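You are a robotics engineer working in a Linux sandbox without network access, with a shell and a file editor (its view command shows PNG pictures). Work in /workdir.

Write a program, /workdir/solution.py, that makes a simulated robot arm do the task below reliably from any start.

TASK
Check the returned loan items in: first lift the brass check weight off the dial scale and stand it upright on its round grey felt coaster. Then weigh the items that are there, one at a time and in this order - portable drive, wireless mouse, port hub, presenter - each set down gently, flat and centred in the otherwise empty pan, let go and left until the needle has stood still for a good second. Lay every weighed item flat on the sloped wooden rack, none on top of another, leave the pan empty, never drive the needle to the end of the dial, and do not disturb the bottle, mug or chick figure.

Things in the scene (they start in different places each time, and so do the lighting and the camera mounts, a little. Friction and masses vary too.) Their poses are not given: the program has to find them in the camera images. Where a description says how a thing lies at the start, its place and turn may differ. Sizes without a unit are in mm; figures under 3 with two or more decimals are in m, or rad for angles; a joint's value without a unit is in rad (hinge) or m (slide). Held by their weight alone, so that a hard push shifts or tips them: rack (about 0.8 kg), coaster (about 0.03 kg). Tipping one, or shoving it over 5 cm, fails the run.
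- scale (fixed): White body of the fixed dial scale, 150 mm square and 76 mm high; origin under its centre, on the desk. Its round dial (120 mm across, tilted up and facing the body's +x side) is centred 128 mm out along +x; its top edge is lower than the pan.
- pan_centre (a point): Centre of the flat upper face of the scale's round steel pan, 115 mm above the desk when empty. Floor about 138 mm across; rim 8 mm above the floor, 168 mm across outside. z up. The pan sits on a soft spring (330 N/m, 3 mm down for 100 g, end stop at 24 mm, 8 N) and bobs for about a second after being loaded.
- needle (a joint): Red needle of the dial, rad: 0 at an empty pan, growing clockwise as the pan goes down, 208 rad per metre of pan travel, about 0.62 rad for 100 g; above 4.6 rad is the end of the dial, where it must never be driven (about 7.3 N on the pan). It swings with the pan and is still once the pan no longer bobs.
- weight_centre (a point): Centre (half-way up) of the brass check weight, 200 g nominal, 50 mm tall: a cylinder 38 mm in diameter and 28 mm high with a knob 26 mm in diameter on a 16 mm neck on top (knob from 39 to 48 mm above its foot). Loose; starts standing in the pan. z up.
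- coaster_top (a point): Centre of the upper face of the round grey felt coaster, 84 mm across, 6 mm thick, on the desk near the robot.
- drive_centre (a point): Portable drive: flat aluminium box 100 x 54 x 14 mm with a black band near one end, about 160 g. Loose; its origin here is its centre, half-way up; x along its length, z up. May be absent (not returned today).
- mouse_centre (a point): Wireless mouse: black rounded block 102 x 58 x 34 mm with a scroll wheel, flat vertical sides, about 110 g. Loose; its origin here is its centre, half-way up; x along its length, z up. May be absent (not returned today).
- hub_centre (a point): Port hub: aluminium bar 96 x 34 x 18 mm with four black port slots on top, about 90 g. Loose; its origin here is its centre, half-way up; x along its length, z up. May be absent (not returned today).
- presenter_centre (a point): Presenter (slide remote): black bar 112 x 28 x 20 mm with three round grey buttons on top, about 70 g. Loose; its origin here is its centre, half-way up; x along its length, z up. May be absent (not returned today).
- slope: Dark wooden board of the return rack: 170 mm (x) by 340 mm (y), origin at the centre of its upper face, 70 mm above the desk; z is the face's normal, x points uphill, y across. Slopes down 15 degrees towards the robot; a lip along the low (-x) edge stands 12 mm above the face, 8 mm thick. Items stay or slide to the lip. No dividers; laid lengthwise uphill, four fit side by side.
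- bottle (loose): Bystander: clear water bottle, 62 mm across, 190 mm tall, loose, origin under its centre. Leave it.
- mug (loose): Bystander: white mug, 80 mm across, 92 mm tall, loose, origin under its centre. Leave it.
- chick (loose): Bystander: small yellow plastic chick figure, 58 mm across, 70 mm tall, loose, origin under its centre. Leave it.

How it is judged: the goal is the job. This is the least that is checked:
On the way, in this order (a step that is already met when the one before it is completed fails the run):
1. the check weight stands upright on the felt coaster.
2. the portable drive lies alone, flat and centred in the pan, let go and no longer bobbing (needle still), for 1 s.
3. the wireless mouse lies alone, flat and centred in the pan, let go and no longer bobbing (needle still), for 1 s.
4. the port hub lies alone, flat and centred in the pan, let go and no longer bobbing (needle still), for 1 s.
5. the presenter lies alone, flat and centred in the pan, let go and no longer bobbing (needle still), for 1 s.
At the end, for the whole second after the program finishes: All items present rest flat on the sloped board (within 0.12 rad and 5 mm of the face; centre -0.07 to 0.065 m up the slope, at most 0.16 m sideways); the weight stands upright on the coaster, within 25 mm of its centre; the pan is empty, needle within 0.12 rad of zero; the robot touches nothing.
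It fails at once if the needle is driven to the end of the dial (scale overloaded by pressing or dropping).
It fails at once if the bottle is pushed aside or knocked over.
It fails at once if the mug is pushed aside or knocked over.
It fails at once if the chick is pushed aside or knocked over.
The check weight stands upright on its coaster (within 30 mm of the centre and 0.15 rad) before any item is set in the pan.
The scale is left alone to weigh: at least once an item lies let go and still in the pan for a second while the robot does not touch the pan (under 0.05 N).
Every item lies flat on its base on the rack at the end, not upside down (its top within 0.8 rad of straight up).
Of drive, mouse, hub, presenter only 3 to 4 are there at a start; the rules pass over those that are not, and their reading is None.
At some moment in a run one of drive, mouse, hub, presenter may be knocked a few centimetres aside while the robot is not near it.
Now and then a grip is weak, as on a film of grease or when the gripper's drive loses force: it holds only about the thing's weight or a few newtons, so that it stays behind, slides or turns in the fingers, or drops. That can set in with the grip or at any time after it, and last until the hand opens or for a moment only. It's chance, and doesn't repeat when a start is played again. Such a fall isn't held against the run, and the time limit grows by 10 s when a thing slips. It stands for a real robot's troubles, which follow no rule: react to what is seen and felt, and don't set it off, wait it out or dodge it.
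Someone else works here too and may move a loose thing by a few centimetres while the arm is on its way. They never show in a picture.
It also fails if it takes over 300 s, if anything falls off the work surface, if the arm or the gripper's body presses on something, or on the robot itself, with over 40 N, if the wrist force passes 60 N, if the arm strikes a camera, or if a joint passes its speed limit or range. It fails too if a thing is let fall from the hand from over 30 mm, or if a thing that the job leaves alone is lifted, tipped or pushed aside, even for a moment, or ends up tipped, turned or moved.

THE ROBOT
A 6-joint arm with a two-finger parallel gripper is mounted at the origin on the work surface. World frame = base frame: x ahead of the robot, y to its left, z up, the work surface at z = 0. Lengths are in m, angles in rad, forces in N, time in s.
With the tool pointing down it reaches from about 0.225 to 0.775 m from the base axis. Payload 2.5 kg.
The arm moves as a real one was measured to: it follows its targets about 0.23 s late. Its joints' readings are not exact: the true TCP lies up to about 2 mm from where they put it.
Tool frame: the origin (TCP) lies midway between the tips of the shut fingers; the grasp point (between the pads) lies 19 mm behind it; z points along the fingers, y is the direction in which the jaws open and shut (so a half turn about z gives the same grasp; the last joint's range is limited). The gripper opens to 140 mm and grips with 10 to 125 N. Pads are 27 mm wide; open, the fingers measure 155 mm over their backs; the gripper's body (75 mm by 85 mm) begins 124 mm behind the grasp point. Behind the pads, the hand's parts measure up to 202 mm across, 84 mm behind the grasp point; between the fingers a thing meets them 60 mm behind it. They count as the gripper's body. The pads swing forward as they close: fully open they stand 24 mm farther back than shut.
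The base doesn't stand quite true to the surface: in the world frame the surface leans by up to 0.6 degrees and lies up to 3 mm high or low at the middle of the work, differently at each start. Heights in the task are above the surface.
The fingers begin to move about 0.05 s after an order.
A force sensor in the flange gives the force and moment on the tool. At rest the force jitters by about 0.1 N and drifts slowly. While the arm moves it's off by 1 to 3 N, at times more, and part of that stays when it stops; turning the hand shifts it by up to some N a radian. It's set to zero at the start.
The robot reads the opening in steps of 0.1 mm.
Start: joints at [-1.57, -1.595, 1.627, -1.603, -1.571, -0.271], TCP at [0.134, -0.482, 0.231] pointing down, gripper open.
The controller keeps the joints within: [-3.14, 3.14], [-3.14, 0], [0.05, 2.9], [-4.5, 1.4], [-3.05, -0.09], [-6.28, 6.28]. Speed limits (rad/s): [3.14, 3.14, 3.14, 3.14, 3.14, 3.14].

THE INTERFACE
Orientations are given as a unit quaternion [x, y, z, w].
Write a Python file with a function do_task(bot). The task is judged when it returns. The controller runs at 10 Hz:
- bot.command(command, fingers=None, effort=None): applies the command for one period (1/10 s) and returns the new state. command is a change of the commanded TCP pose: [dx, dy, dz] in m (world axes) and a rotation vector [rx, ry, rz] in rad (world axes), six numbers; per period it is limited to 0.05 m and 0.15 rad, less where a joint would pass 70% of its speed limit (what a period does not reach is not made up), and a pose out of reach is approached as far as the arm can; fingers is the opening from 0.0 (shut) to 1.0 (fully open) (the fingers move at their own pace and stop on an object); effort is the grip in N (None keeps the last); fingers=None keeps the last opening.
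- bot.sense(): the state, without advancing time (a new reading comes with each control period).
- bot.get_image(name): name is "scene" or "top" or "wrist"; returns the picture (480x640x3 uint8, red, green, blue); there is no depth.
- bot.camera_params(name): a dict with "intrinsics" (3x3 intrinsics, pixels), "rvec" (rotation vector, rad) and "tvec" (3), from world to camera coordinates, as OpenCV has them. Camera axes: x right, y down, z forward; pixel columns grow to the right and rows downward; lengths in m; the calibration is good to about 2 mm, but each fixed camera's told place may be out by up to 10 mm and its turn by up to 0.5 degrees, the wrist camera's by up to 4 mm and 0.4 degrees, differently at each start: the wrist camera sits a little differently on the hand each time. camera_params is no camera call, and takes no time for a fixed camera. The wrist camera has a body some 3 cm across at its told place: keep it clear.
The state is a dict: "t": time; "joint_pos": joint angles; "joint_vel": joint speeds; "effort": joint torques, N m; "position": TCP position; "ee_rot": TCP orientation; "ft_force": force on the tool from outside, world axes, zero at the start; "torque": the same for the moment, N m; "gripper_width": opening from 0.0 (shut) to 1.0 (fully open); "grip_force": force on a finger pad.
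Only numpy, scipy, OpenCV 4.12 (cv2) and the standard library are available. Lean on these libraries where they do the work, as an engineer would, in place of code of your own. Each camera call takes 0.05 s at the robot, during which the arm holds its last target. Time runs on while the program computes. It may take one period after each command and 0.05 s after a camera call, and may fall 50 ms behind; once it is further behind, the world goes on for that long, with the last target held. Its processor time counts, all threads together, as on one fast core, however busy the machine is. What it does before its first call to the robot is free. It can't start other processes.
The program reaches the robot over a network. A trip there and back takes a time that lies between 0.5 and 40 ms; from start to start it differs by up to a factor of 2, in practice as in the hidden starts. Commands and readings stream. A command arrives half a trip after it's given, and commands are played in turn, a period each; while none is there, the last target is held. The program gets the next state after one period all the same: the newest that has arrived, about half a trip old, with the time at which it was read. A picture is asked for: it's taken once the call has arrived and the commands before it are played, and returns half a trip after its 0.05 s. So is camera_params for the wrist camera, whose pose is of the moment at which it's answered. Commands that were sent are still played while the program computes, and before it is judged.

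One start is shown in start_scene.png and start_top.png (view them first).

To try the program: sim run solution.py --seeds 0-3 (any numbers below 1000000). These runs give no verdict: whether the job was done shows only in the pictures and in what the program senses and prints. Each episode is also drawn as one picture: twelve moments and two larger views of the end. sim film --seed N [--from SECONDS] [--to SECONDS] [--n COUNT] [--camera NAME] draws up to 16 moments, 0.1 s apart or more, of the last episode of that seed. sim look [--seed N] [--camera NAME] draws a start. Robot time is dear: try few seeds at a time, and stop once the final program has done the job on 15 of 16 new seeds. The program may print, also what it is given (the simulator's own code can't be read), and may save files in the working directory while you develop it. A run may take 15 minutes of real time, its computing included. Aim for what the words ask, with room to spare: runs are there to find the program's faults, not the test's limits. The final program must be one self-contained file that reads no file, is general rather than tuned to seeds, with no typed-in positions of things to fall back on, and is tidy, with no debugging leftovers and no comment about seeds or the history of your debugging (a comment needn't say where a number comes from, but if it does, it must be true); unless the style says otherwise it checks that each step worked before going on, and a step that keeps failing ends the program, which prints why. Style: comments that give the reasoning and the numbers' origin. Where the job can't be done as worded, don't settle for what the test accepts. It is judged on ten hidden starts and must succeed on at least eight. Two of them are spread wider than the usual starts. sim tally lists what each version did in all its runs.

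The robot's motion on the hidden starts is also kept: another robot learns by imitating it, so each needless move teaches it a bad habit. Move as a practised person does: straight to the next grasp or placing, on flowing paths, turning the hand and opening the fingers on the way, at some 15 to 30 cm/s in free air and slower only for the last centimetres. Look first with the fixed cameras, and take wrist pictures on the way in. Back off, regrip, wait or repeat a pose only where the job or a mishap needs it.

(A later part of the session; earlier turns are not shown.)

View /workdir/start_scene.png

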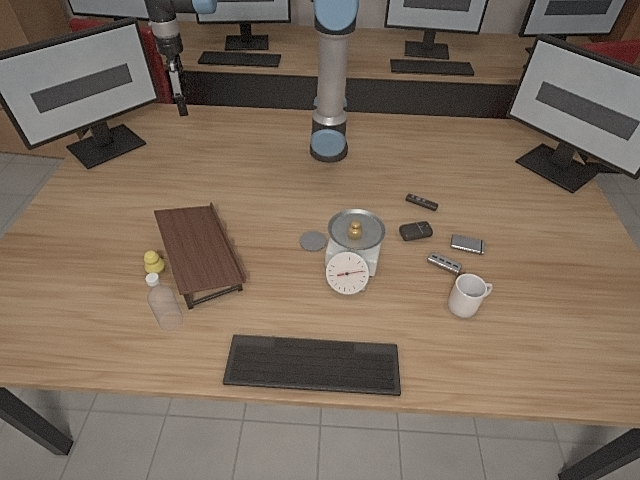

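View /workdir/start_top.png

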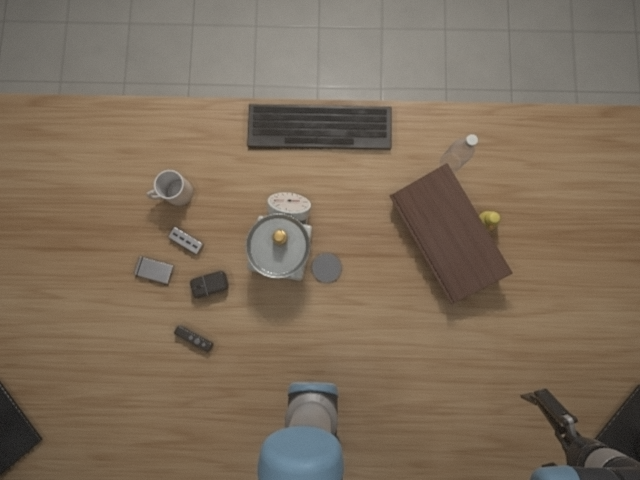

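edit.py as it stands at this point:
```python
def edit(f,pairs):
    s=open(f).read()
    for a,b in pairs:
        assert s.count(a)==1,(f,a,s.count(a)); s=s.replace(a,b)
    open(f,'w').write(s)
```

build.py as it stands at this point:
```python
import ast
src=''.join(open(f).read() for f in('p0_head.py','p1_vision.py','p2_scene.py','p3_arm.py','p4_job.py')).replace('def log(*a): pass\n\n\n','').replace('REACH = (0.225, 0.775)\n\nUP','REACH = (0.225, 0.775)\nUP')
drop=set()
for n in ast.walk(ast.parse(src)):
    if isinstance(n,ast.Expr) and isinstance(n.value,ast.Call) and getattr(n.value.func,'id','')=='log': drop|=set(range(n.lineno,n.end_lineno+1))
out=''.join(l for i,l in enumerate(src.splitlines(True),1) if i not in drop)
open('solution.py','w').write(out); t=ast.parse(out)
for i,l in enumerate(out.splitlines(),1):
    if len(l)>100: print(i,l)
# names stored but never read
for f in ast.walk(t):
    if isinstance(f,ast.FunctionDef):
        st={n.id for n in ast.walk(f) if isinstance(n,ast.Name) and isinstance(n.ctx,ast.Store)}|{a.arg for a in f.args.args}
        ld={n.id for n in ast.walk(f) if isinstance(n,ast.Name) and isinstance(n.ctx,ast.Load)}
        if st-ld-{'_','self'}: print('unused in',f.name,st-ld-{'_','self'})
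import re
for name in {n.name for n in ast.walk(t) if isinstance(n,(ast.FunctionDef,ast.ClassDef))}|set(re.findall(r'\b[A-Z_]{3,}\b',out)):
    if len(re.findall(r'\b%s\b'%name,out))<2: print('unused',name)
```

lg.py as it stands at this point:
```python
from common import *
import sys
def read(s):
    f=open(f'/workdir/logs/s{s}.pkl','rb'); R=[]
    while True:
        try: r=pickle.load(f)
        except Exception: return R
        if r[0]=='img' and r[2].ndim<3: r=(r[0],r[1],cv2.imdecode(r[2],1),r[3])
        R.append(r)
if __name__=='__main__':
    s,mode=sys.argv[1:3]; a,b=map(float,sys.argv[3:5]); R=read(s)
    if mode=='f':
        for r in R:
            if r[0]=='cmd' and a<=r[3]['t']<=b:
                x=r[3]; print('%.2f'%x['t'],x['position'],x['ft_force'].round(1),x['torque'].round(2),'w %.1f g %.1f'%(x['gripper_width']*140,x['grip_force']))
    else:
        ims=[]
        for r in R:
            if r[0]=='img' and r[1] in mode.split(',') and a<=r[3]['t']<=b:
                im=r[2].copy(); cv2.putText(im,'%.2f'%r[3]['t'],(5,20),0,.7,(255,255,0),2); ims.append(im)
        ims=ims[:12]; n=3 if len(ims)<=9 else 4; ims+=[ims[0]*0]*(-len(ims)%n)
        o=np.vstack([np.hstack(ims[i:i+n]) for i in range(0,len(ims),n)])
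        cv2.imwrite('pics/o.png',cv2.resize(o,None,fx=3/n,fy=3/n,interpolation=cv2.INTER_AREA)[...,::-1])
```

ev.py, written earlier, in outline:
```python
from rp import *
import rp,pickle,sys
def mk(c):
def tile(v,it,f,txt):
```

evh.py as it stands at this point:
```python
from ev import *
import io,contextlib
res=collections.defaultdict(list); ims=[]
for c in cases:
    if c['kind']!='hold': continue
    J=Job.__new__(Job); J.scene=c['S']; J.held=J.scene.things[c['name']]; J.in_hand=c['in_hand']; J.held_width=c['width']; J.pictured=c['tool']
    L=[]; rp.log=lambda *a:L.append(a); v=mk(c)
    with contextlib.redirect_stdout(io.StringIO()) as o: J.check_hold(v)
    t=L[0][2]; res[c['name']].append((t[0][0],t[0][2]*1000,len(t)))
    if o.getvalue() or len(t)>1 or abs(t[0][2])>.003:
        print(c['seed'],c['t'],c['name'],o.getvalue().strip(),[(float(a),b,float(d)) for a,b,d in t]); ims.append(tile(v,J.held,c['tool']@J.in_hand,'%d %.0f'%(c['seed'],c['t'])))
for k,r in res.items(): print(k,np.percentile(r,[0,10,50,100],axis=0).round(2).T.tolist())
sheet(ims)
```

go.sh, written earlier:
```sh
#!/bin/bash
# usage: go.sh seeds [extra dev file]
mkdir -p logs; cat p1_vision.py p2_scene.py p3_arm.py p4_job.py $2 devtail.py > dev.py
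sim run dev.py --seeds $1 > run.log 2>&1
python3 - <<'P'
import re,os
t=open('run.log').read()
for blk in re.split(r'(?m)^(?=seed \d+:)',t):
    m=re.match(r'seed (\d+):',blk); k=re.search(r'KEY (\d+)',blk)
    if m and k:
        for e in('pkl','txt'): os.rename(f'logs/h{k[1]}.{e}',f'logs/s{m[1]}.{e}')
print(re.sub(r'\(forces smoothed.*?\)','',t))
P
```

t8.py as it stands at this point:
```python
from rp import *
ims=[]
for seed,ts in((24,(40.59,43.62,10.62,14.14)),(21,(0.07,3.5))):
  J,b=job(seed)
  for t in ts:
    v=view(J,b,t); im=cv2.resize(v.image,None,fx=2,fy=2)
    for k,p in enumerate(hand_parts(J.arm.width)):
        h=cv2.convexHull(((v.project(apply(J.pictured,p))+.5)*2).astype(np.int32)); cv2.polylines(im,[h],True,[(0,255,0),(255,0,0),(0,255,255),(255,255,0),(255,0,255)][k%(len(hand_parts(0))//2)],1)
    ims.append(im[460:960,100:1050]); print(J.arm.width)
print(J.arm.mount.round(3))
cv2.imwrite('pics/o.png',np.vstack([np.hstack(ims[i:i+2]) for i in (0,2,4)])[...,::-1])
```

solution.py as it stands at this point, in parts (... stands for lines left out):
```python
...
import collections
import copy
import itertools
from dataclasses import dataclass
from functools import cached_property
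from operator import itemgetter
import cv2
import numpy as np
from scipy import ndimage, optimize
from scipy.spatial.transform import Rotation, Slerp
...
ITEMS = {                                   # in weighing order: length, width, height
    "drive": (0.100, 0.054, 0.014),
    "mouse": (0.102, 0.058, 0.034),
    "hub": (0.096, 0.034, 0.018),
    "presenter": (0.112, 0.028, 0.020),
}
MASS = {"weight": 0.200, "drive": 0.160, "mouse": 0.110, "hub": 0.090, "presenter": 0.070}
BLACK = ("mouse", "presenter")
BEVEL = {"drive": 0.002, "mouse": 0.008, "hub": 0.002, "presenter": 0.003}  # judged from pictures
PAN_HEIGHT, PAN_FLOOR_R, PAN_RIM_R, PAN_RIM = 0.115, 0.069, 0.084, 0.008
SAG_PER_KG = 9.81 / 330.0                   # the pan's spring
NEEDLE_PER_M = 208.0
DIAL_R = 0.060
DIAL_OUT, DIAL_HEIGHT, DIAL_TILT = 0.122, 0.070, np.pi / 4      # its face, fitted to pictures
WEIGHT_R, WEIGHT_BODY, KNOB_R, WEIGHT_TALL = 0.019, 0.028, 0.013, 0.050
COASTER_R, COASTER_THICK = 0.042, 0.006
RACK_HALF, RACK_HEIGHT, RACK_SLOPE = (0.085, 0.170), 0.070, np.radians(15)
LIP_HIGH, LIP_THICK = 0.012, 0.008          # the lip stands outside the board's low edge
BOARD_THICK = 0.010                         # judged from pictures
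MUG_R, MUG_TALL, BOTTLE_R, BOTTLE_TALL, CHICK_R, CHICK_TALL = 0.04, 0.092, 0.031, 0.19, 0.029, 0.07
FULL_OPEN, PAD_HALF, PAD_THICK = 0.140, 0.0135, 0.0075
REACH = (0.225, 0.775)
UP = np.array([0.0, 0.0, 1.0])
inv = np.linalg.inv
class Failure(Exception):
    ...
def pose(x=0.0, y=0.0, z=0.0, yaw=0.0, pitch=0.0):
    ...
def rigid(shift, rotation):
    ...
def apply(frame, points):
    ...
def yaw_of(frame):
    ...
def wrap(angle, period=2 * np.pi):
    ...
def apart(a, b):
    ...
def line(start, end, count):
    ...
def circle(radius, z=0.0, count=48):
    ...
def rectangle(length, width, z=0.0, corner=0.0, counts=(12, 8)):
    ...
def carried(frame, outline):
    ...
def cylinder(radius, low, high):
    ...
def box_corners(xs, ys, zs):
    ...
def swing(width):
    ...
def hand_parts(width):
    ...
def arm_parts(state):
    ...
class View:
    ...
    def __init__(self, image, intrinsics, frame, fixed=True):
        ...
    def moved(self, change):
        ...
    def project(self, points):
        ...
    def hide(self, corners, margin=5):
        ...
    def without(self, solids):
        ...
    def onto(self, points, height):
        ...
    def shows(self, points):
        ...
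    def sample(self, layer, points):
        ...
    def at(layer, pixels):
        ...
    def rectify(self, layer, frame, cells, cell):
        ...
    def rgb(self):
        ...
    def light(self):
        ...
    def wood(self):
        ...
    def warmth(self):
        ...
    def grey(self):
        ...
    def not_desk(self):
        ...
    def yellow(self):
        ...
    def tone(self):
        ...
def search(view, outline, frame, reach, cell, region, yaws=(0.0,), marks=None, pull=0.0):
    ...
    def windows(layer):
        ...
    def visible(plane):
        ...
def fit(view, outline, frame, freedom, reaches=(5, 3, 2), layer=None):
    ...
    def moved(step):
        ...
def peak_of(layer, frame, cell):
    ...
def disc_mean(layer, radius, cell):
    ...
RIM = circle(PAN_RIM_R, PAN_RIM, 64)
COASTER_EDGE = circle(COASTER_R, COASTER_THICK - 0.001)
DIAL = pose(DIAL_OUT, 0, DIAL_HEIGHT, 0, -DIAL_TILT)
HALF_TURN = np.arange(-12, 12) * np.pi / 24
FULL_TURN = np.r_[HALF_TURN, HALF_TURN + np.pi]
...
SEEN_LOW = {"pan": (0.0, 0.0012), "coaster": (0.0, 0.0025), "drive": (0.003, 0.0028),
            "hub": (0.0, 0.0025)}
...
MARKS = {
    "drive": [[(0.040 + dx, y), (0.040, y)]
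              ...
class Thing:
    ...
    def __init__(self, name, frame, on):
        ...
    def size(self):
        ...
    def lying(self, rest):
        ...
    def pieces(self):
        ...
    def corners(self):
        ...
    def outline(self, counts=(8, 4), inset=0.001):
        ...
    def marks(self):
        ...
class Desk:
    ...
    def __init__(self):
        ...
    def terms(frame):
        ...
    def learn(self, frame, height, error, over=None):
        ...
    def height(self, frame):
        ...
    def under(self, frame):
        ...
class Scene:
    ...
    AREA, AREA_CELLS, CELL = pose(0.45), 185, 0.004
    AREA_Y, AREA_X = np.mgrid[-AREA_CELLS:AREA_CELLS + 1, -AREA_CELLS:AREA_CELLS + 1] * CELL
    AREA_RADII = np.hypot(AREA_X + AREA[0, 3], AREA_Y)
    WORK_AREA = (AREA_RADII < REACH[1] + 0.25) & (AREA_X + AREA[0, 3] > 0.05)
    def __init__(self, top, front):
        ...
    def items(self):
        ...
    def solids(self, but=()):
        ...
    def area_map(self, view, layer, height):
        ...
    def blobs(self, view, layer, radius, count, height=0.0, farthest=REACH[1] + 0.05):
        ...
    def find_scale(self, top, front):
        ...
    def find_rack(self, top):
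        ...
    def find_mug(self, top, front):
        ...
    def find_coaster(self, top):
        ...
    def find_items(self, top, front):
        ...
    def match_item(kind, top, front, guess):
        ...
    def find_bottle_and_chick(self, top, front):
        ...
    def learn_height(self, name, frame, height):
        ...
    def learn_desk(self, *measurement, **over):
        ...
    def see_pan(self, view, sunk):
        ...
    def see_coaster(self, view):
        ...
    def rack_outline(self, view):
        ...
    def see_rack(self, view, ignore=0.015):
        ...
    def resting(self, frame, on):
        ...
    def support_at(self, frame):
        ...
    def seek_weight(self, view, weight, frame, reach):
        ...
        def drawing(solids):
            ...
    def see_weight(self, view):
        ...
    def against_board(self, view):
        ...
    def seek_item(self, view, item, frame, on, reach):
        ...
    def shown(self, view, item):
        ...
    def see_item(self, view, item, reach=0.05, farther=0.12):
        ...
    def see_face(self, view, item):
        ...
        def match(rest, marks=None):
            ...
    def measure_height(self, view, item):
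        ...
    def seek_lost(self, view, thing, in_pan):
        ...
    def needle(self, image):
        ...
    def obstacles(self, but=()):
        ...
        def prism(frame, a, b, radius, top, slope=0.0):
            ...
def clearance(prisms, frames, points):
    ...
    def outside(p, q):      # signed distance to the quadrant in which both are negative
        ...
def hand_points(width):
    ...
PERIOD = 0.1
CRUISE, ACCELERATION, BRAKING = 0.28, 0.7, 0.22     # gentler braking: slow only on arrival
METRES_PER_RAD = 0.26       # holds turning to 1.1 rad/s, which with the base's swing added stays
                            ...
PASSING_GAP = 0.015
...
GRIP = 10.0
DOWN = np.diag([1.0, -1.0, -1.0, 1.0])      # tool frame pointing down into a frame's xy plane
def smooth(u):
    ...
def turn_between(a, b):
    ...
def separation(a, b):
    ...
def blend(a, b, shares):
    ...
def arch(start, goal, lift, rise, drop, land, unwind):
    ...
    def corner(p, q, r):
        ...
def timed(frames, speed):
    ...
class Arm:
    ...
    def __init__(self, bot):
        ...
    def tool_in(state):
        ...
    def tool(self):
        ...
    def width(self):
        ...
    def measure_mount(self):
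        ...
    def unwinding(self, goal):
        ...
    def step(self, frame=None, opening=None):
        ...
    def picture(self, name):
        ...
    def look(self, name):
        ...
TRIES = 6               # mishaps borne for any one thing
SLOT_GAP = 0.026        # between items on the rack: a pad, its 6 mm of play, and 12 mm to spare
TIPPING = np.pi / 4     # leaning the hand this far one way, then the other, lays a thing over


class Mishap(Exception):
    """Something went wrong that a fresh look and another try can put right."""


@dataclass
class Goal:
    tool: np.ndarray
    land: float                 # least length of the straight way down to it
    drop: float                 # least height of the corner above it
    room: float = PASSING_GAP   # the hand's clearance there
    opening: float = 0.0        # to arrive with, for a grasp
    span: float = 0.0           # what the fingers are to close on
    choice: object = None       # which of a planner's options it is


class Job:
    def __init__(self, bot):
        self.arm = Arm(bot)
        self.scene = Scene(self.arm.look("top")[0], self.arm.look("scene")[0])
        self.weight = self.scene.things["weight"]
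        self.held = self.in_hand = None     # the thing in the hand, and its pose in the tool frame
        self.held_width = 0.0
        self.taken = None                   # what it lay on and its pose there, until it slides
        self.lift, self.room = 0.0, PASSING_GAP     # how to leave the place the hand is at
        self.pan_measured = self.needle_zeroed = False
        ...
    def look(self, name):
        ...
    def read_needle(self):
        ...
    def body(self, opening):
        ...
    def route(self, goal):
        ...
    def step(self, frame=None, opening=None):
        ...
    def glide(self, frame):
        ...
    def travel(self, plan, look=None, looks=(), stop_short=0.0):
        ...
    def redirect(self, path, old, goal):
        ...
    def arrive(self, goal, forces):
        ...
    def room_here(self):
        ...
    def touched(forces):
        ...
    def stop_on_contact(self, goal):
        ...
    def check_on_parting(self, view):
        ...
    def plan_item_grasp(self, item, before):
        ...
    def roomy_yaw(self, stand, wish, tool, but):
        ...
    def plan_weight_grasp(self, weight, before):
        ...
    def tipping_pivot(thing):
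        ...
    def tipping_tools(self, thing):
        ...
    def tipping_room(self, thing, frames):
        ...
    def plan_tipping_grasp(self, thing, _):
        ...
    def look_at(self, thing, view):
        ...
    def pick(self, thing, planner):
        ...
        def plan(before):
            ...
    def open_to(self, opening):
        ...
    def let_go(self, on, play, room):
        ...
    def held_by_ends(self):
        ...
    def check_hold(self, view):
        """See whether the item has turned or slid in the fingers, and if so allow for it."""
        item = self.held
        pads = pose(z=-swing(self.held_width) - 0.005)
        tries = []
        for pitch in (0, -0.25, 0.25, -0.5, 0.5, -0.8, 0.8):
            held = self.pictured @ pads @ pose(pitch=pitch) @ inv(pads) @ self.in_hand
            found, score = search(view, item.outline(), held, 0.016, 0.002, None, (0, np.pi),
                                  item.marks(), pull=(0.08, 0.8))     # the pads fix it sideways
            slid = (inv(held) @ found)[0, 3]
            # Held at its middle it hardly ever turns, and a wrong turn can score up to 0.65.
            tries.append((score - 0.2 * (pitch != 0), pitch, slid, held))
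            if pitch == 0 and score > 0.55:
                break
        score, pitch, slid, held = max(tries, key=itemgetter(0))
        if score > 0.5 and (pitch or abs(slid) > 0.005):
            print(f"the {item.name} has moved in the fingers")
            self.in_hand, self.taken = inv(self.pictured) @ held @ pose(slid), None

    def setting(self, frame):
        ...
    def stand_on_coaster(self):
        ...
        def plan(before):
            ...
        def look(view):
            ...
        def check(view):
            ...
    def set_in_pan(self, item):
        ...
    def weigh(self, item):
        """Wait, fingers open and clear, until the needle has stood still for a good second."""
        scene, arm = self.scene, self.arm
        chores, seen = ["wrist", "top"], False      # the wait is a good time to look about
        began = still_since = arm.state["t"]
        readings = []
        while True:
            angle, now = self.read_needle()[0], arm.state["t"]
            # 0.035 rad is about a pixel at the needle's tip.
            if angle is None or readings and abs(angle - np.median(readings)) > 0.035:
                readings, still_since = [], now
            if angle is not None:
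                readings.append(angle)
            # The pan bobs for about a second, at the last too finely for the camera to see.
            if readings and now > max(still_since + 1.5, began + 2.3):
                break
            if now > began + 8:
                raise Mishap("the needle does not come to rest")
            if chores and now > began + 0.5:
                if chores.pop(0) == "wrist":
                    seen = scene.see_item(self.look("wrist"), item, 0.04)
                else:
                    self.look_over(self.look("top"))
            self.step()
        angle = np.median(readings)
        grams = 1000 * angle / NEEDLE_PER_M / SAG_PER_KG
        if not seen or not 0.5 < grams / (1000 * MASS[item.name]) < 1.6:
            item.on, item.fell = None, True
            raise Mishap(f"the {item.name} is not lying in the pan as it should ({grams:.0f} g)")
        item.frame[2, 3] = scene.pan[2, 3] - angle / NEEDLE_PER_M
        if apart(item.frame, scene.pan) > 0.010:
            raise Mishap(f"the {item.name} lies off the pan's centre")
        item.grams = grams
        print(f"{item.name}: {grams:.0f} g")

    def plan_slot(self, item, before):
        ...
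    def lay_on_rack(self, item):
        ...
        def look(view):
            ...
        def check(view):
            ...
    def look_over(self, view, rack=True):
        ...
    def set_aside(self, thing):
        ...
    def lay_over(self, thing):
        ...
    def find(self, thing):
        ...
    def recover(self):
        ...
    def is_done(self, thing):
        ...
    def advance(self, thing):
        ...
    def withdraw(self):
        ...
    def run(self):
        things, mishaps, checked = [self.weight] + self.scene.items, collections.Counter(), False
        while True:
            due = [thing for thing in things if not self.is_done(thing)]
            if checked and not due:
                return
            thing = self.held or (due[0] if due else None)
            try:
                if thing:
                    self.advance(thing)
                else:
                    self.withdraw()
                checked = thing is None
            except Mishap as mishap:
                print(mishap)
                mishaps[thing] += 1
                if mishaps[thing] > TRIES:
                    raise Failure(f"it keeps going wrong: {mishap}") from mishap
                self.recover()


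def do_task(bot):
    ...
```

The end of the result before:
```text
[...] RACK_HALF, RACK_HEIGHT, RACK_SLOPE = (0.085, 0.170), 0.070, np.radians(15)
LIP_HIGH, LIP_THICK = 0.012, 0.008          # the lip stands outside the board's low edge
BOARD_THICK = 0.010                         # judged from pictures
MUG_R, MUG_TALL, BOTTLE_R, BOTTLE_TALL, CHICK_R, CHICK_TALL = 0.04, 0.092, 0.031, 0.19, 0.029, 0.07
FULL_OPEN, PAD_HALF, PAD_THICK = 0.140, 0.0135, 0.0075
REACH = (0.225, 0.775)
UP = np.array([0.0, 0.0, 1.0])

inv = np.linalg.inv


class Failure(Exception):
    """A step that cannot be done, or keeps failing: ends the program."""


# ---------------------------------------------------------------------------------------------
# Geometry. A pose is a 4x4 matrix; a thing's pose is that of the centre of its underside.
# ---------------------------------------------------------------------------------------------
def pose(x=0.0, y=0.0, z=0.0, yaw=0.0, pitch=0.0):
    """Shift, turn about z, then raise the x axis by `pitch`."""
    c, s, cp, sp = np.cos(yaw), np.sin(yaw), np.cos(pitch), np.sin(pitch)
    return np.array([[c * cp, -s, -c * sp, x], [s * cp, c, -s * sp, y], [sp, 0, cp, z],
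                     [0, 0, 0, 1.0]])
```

```bash
cd /workdir && python3 - <<'E'
from edit import edit
edit('p4_job.py',[('is about a pixel at','is about half a pixel at'),
('''            if checked and not due:
''','''            due.sort(key=lambda thing: thing.on != "pan")       # the pan is always cleared first
            if checked and not due:
'''),
('''class Job:
''','''class Job:
    """The steps of the job, and the loop (`run`) that chooses among them."""

'''),
('''class Goal:
''','''class Goal:
    """A pose for the hand, and how it is to be approached."""

''')])
E
python3 build.py; python3 dry.py 40 48 68 54 | cut -c1-150; cat > ends.py <<'E'
import cv2,numpy as np,sys,glob,os
ims=[]
for s in sys.argv[1:]:
    im=cv2.imread(max(glob.glob(f'pics/film_*_{s}.png'),key=os.path.getmtime))[675:]
    im=np.hstack([im[80:400,:440],cv2.resize(im[110:390,690:1130],(503,320))]); cv2.putText(im,s,(5,25),0,.9,(0,0,255),2); ims.append(im)
ims+=[ims[0]*0]*(len(ims)%2)
cv2.imwrite('pics/o.png',np.vstack([np.hstack(ims[i:i+2]) for i in range(0,len(ims),2)]))
E
sim run solution.py --seeds 100-105 2>&1 | sed 's/(forces smoothed[^)]*)//' | grep -v drawn | tee final1.log; python3 ends.py 100 101 102 103 104 105
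```

View /workdir/pics/o.png

```text
unused do_task
unused TCP
unused CC_STAT_AREA
unused MORPH_ELLIPSE
40 w0.84 44/252 c23/178 | m31/147 *(1,0,12) r136/179 y57 | h94/151 r13/179 y-15 | p8/143 *(0,0,8) r12/181 y-72
48 w0.86 45/253 c100/175 | d50/140 r66/176 y99 | m46/143 r12/181 y17 | h5/155 *(1,0,12) r12/180 y-55 | p18/143 r12/182 y-112
68 w0.82 45/251 c21/178 | d13/124 *(1,0,12) r80/176 y99 | m111/143 r12/179 y17 | h71/152 r12/178 y-55 | p44/144 r12/180 y-112
54 w0.95 44/251 c22/182 | d64/131 r66/173 y69 | m106/143 r12/178 y-13 | p8/153 *(0,16,5) r13/178 y-82
seed 100: ran (62.07 s, 1.96 s of it while the program computed)
  peaks : {'wrist_N': 2.87, 'joint_speed': 0.23}; upsets: ['presenter knocked at 8.7 s']
  printed:
    the drive has moved in the fingers
    the drive lies off the pan's centre
    drive: 128 g
    hub: 87 g
    presenter: 82 g
    All items are weighed and on the rack.
seed 101: ran (57.24 s, 1.9 s of it while the program computed)
  peaks : {'wrist_N': 3.54, 'joint_speed': 0.22}; upsets: ['mouse knocked at 32.5 s']
  printed:
    the mouse slipped in the fingers
    mouse: 116 g
    hub: 109 g
    presenter: 70 g
    All items are weighed and on the rack.
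seed 102: ran (53.46 s, 2.42 s of it while the program computed)
  peaks : {'wrist_N': 3.78, 'joint_speed': 0.48}; upsets: ['coaster was moved 26 mm at 7.5 s', 'mouse knocked at 11.6 s']
  printed:
    drive: 174 g
    mouse: 121 g
    hub: 86 g
    All items are weighed and on the rack.
seed 103: ran (55.31 s, 1.93 s of it while the program computed)
  peaks : {'wrist_N': 2.98, 'joint_speed': 0.37}; upsets: ['coaster was moved 18 mm at 4.6 s', 'mouse knocked at 25.0 s']
  printed:
    drive: 166 g
    mouse: 108 g
    presenter: 61 g
    All items are weighed and on the rack.
seed 104: ran (53.54 s, 0.62 s of it while the program computed)
  peaks : {'wrist_N': 3.47, 'joint_speed': 0.5}; upsets: ['mouse knocked at 31.0 s']
  printed:
    mouse: 114 g
    hub: 106 g
    presenter: 84 g
    All items are weighed and on the rack.
seed 105: ran (68.84 s, 0.81 s of it while the program computed)
  peaks : {'wrist_N': 3.27, 'joint_speed': 0.42}; upsets: ['coaster was moved 29 mm at 4.1 s', 'mouse knocked at 38.6 s']
  printed:
    the grip on the weight is weak
    drive: 171 g
    the drive has moved in the fingers
    mouse: 114 g
    hub: 105 g
    presenter: 57 g
    All items are weighed and on the rack.
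6 run
```

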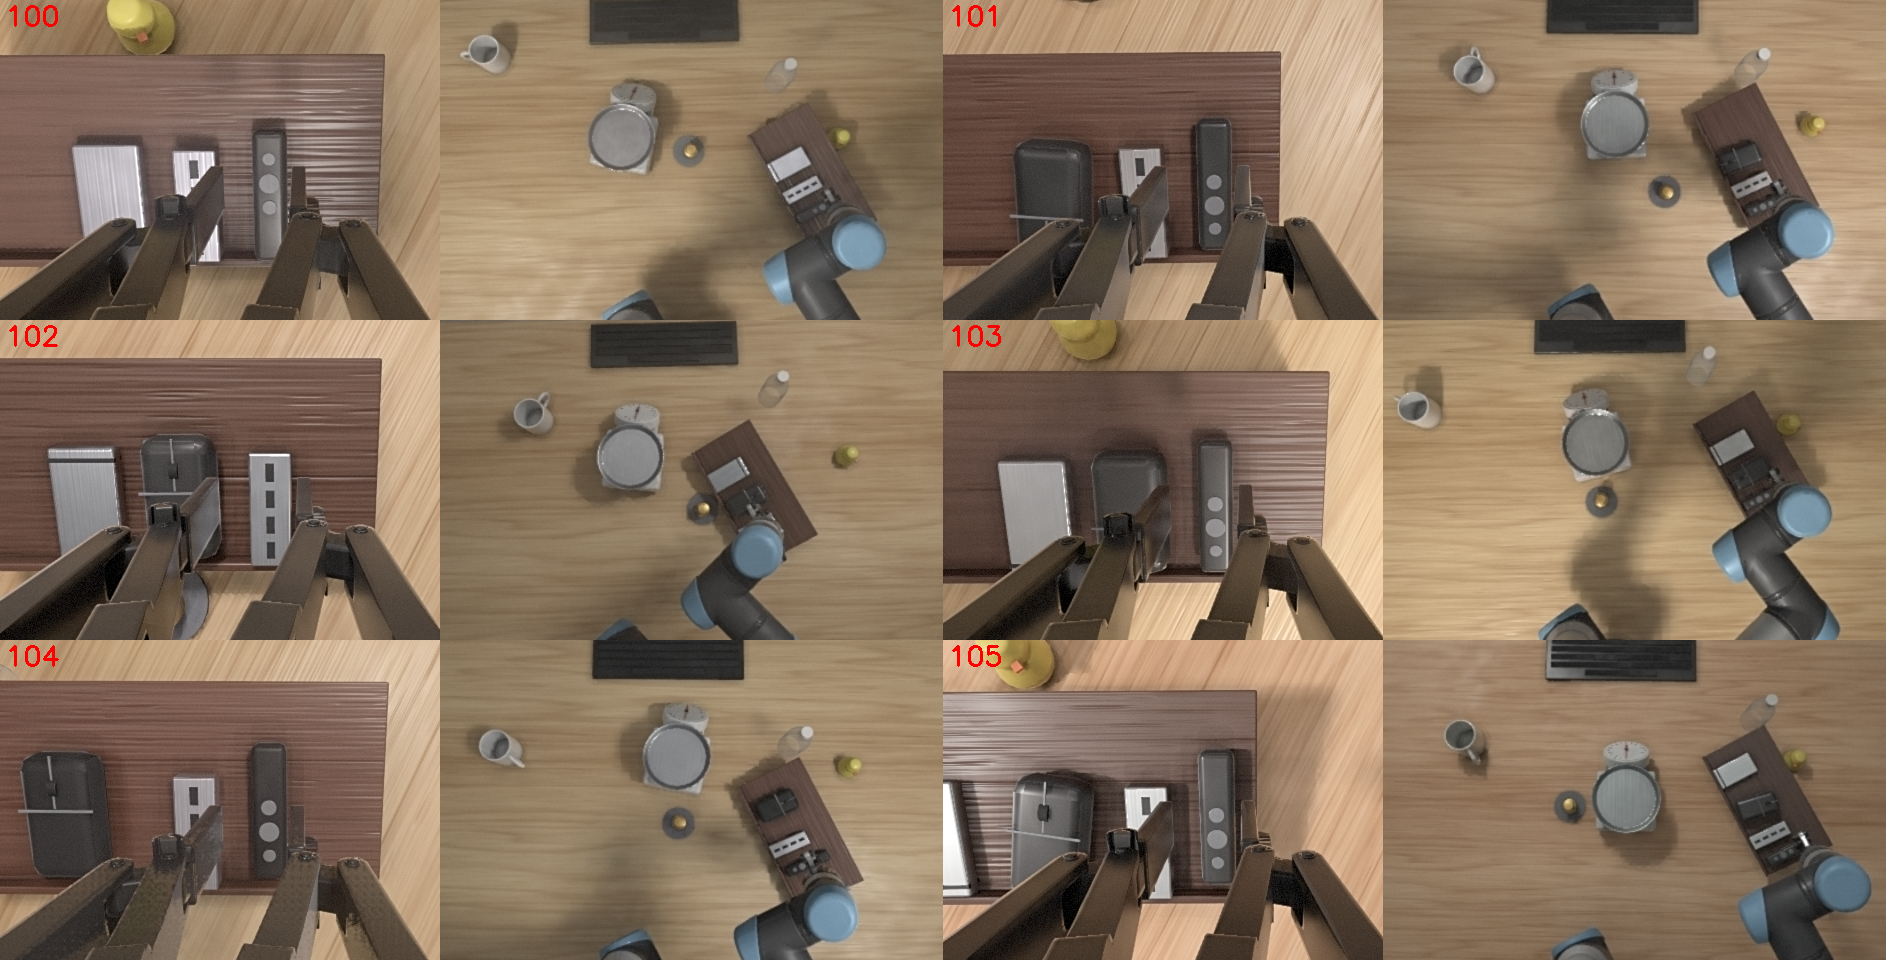

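```bash
cd /workdir && ./go.sh 100 | cut -c1-200; grep -E "drive" logs/s100.txt | cut -c1-140 | head -20; python3 lg.py 100 wrist 9 26
```

View /workdir/pics/o.png

```text
seed 100: ran (54.72 s, 0.76 s of it while the program computed)
  peaks : {'wrist_N': 4.64, 'joint_speed': 0.23}; upsets: ['presenter knocked at 8.7 s']
  printed:
    KEY 17981208
    drive: 129 g
    hub: 87 g
    presenter: 82 g
    All items are weighed and on the rack.
seed 100 drawn, picture: /workdir/pics/film_104_100.png
1 run

 11.35 see drive desk  [ 0.0043 -0.0017] 0.0675 0.7822 0.8750
 11.72 see drive desk  [-0.0025  0.0009] -0.0493 0.8745 1.0000
 11.72 height drive -0.0024 0.0010
 12.92 grip drive 0.0535 10.7326 [0.4096 0.4172 0.0018]
 14.58 hold drive [(0.69, 0, np.float64(-0.002))]
 16.32 touch drive -0.0010
 17.11 see drive pan  [-0.0022  0.0008] -0.0113 0.9451 1.0000
 18.91 weigh drive [0.806  0.7788 0.7718 0.8006 0.7999 0.7958 0.7992 0.7941 0.796  0.796  0.7924 0.7932 0.7943 0.7933]
 18.91 PRINT drive: 129 g
 19.81 grip drive 0.0532 14.0528 [0.5573 0.1086 0.1135]
 22.02 hold drive [(0.69, 0, np.float64(0.0))]
 23.94 see drive rack  [-0.0116  0.0025] -0.0049 0.8289 0.9583
 31.67 see drive rack fixed [-0.0018 -0.0058] 0.0140 0.9997 1.0000
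 35.58 see drive rack  [ 0.0036 -0.0045] 0.0128 0.7786 1.0000
 35.94 see drive rack  [-0.0001  0.003 ] -0.0015 0.6292 0.5417
 45.99 see drive rack fixed [-0.0046 -0.0044] 0.0018 0.9985 1.0000
 53.29 see drive rack fixed [-0.0079 -0.0087] 0.0026 0.9993 1.0000
```

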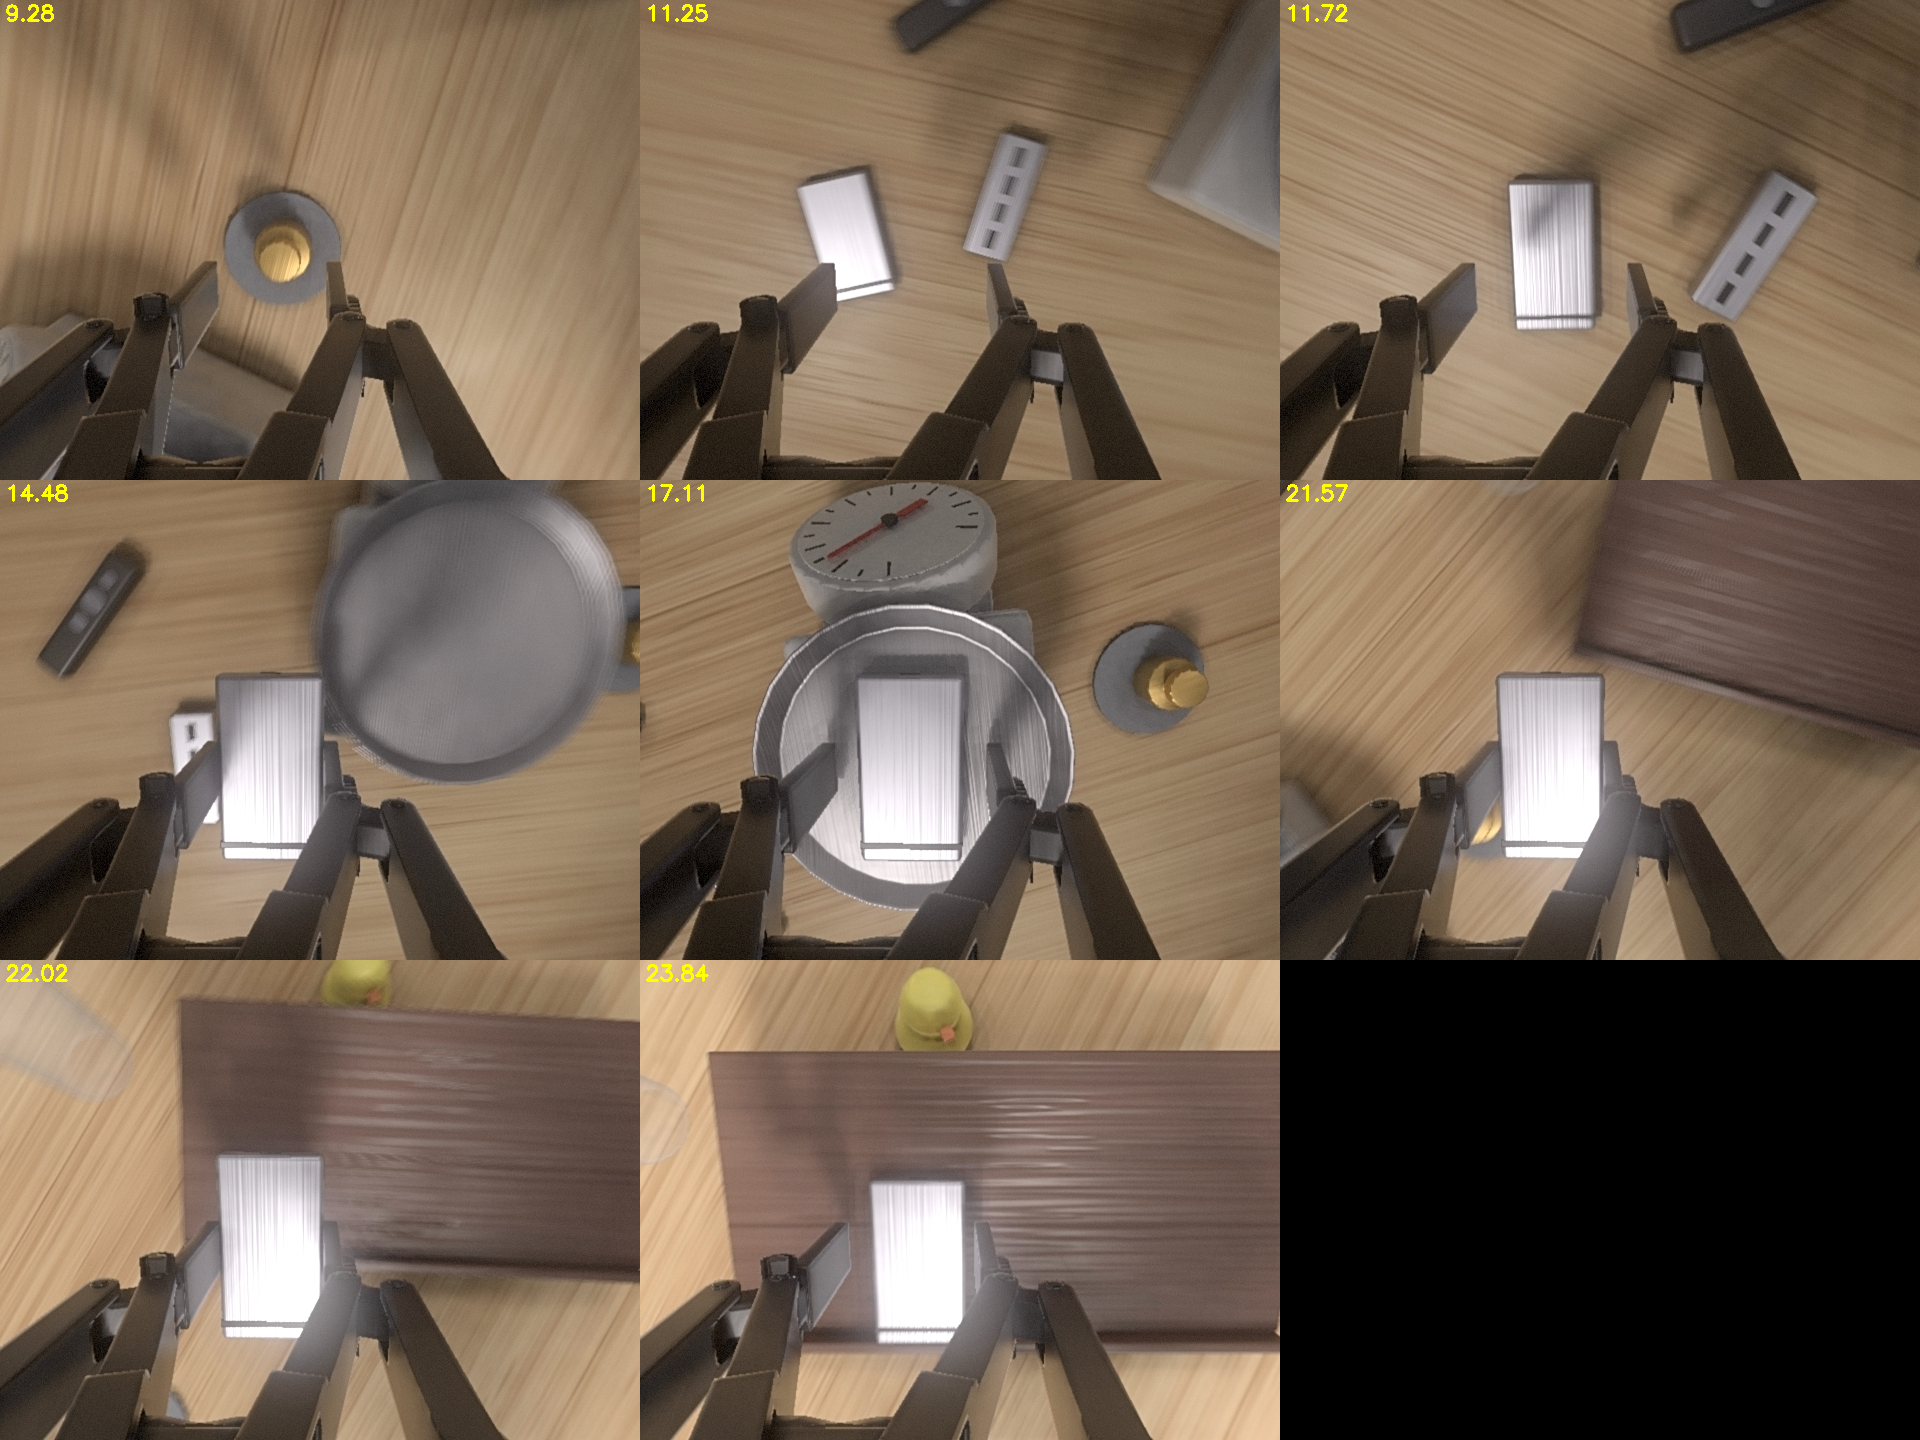

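```bash
cd /workdir && python3 mkset.py 100 41 53 >/dev/null 2>&1; cat > evh2.py <<'E'
from ev import *
H=[c for c in cases if c['kind']=='hold' and not (c['seed']==20 and c['t']>45 and c['t']<48)]
V=[mk(c) for c in H]
base=MARKS['drive']
ys=np.linspace(-0.021,0.021,5)
for label,marks in(('both',base),('outer',[[(0.040+dx,y),(0.040,y)] for y in ys for dx in(0.005,0.007)])):
  MARKS['drive']=marks
  for name in (ITEMS if label=='both' else ['drive']):
    M=[]
    for c,v in zip(H,V):
        if c['name']!=name: continue
        it=c['S'].things[name]; f=c['tool']@c['in_hand']
        prof=np.array([search(v,it.outline(),f@pose(d*1e-3),0.002,0.002,None,(0,np.pi),it.marks(),pull=(1,.1))[1] for d in range(-24,25,2)])
        d=np.arange(-24,25,2); k=prof[np.abs(d)<=4].argmax(); t=d[np.abs(d)<=4][k]
        M.append((prof[d==t][0]-prof[(np.abs(d-t)>=8)&(np.abs(d)<=16)].max(),prof[d==t][0]-max(prof[d==t-10][0],prof[d==t+10][0]),c['seed']))
    M=np.array(M); o=M[:,0].argsort()[:5]; print(label,name,len(M),'margin of truth over best far shift',M[o,0].round(2),M[o,2],'median',np.median(M[:,0]).round(2))
E
python3 evh2.py
```

```text
both drive 28 margin of truth over best far shift [-0.    0.02  0.11  0.11  0.18] [100.  27.  53.  53.   4.] median 0.31
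both mouse 28 margin of truth over best far shift [0.08 0.09 0.11 0.17 0.17] [ 1. 41. 53.  1. 20.] median 0.25
both hub 34 margin of truth over best far shift [0.06 0.07 0.07 0.07 0.08] [53.  4.  4. 28. 25.] median 0.11
both presenter 31 margin of truth over best far shift [-0.07 -0.    0.01  0.02  0.04] [22. 24. 24. 21. 28.] median 0.1
outer drive 28 margin of truth over best far shift [-0.03  0.05  0.22  0.22  0.3 ] [100.  27.  23.  53.   4.] median 0.36
```

```bash
cd /workdir && sed -i 's/pull=(0.08, 0.8))/pull=(0.17, 0.8))/' p4_job.py && python3 evh.py | grep -c "has moved"; python3 evh.py | grep "has moved" | cut -c1-110; python3 build.py >/dev/null; md5sum solution.py; sim run solution.py --seeds 106-113 2>&1 | sed 's/(forces smoothed[^)]*)//' | grep -v drawn | tee final2.log; python3 ends.py 106 107 108 109 110 111 112 113
```

View /workdir/pics/o.png

```text
1
20 47.39 presenter the presenter has moved in the fingers [(0.57, 0, -0.006)]
d7d6d468e990ade09c90697beaa65dab  solution.py
seed 106: ran (55.94 s, 1.68 s of it while the program computed)
  peaks : {'wrist_N': 1.17, 'joint_speed': 0.27}; upsets: ['drive knocked at 48.1 s']
  printed:
    the weight is not where it was
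    the weight is not where it was
    the weight is not where it was
    the weight is not where it was
    the weight is not where it was
    the weight is not where it was
    the weight is not where it was
    Stopped: it keeps going wrong: the weight is not where it was.
seed 107: ran (55.77 s, 0.68 s of it while the program computed)
  peaks : {'wrist_N': 3.09, 'joint_speed': 0.48}
  printed:
    drive: 148 g
    the drive slipped in the fingers
    mouse: 112 g
    presenter: 67 g
    All items are weighed and on the rack.
seed 108: ran (52.4 s, 0.93 s of it while the program computed)
  peaks : {'wrist_N': 4.71, 'joint_speed': 0.3}; upsets: ['coaster was moved 27 mm at 4.0 s']
  printed:
    mouse: 137 g
    the grip on the hub is weak
    hub: 93 g
    presenter: 61 g
    All items are weighed and on the rack.
seed 109: ran (73.93 s, 1.45 s of it while the program computed)
  peaks : {'wrist_N': 3.24, 'joint_speed': 0.39}
  printed:
    drive: 142 g
    mouse: 95 g
    the hub slipped in the fingers
    hub: 88 g
    the grip on the hub is weak
    presenter: 72 g
    All items are weighed and on the rack.
seed 110: ran (54.41 s, 0.92 s of it while the program computed)
  peaks : {'wrist_N': 3.58, 'joint_speed': 0.4}
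  printed:
    drive: 197 g
    hub: 106 g
    presenter: 88 g
    All items are weighed and on the rack.
seed 111: ran (51.74 s, 0.89 s of it while the program computed)
  peaks : {'wrist_N': 3.0, 'joint_speed': 0.45}; upsets: ['mouse knocked at 22.3 s']
  printed:
    mouse: 108 g
    hub: 105 g
    presenter: 77 g
    All items are weighed and on the rack.
seed 112: ran (57.38 s, 0.64 s of it while the program computed)
  peaks : {'wrist_N': 3.14, 'joint_speed': 0.36}
  printed:
    drive: 159 g
    mouse: 116 g
    the hub slipped in the fingers
    the hub lies on its base
    the grip on the hub is weak
    the grip on the hub is weak
    hub: 95 g
    All items are weighed and on the rack.
seed 113: ran (66.27 s, 0.91 s of it while the program computed)
  peaks : {'wrist_N': 3.41, 'joint_speed': 0.41}
  printed:
    drive: 165 g
    mouse: 95 g
    hub: 110 g
    presenter: 62 g
    All items are weighed and on the rack.
8 run
```

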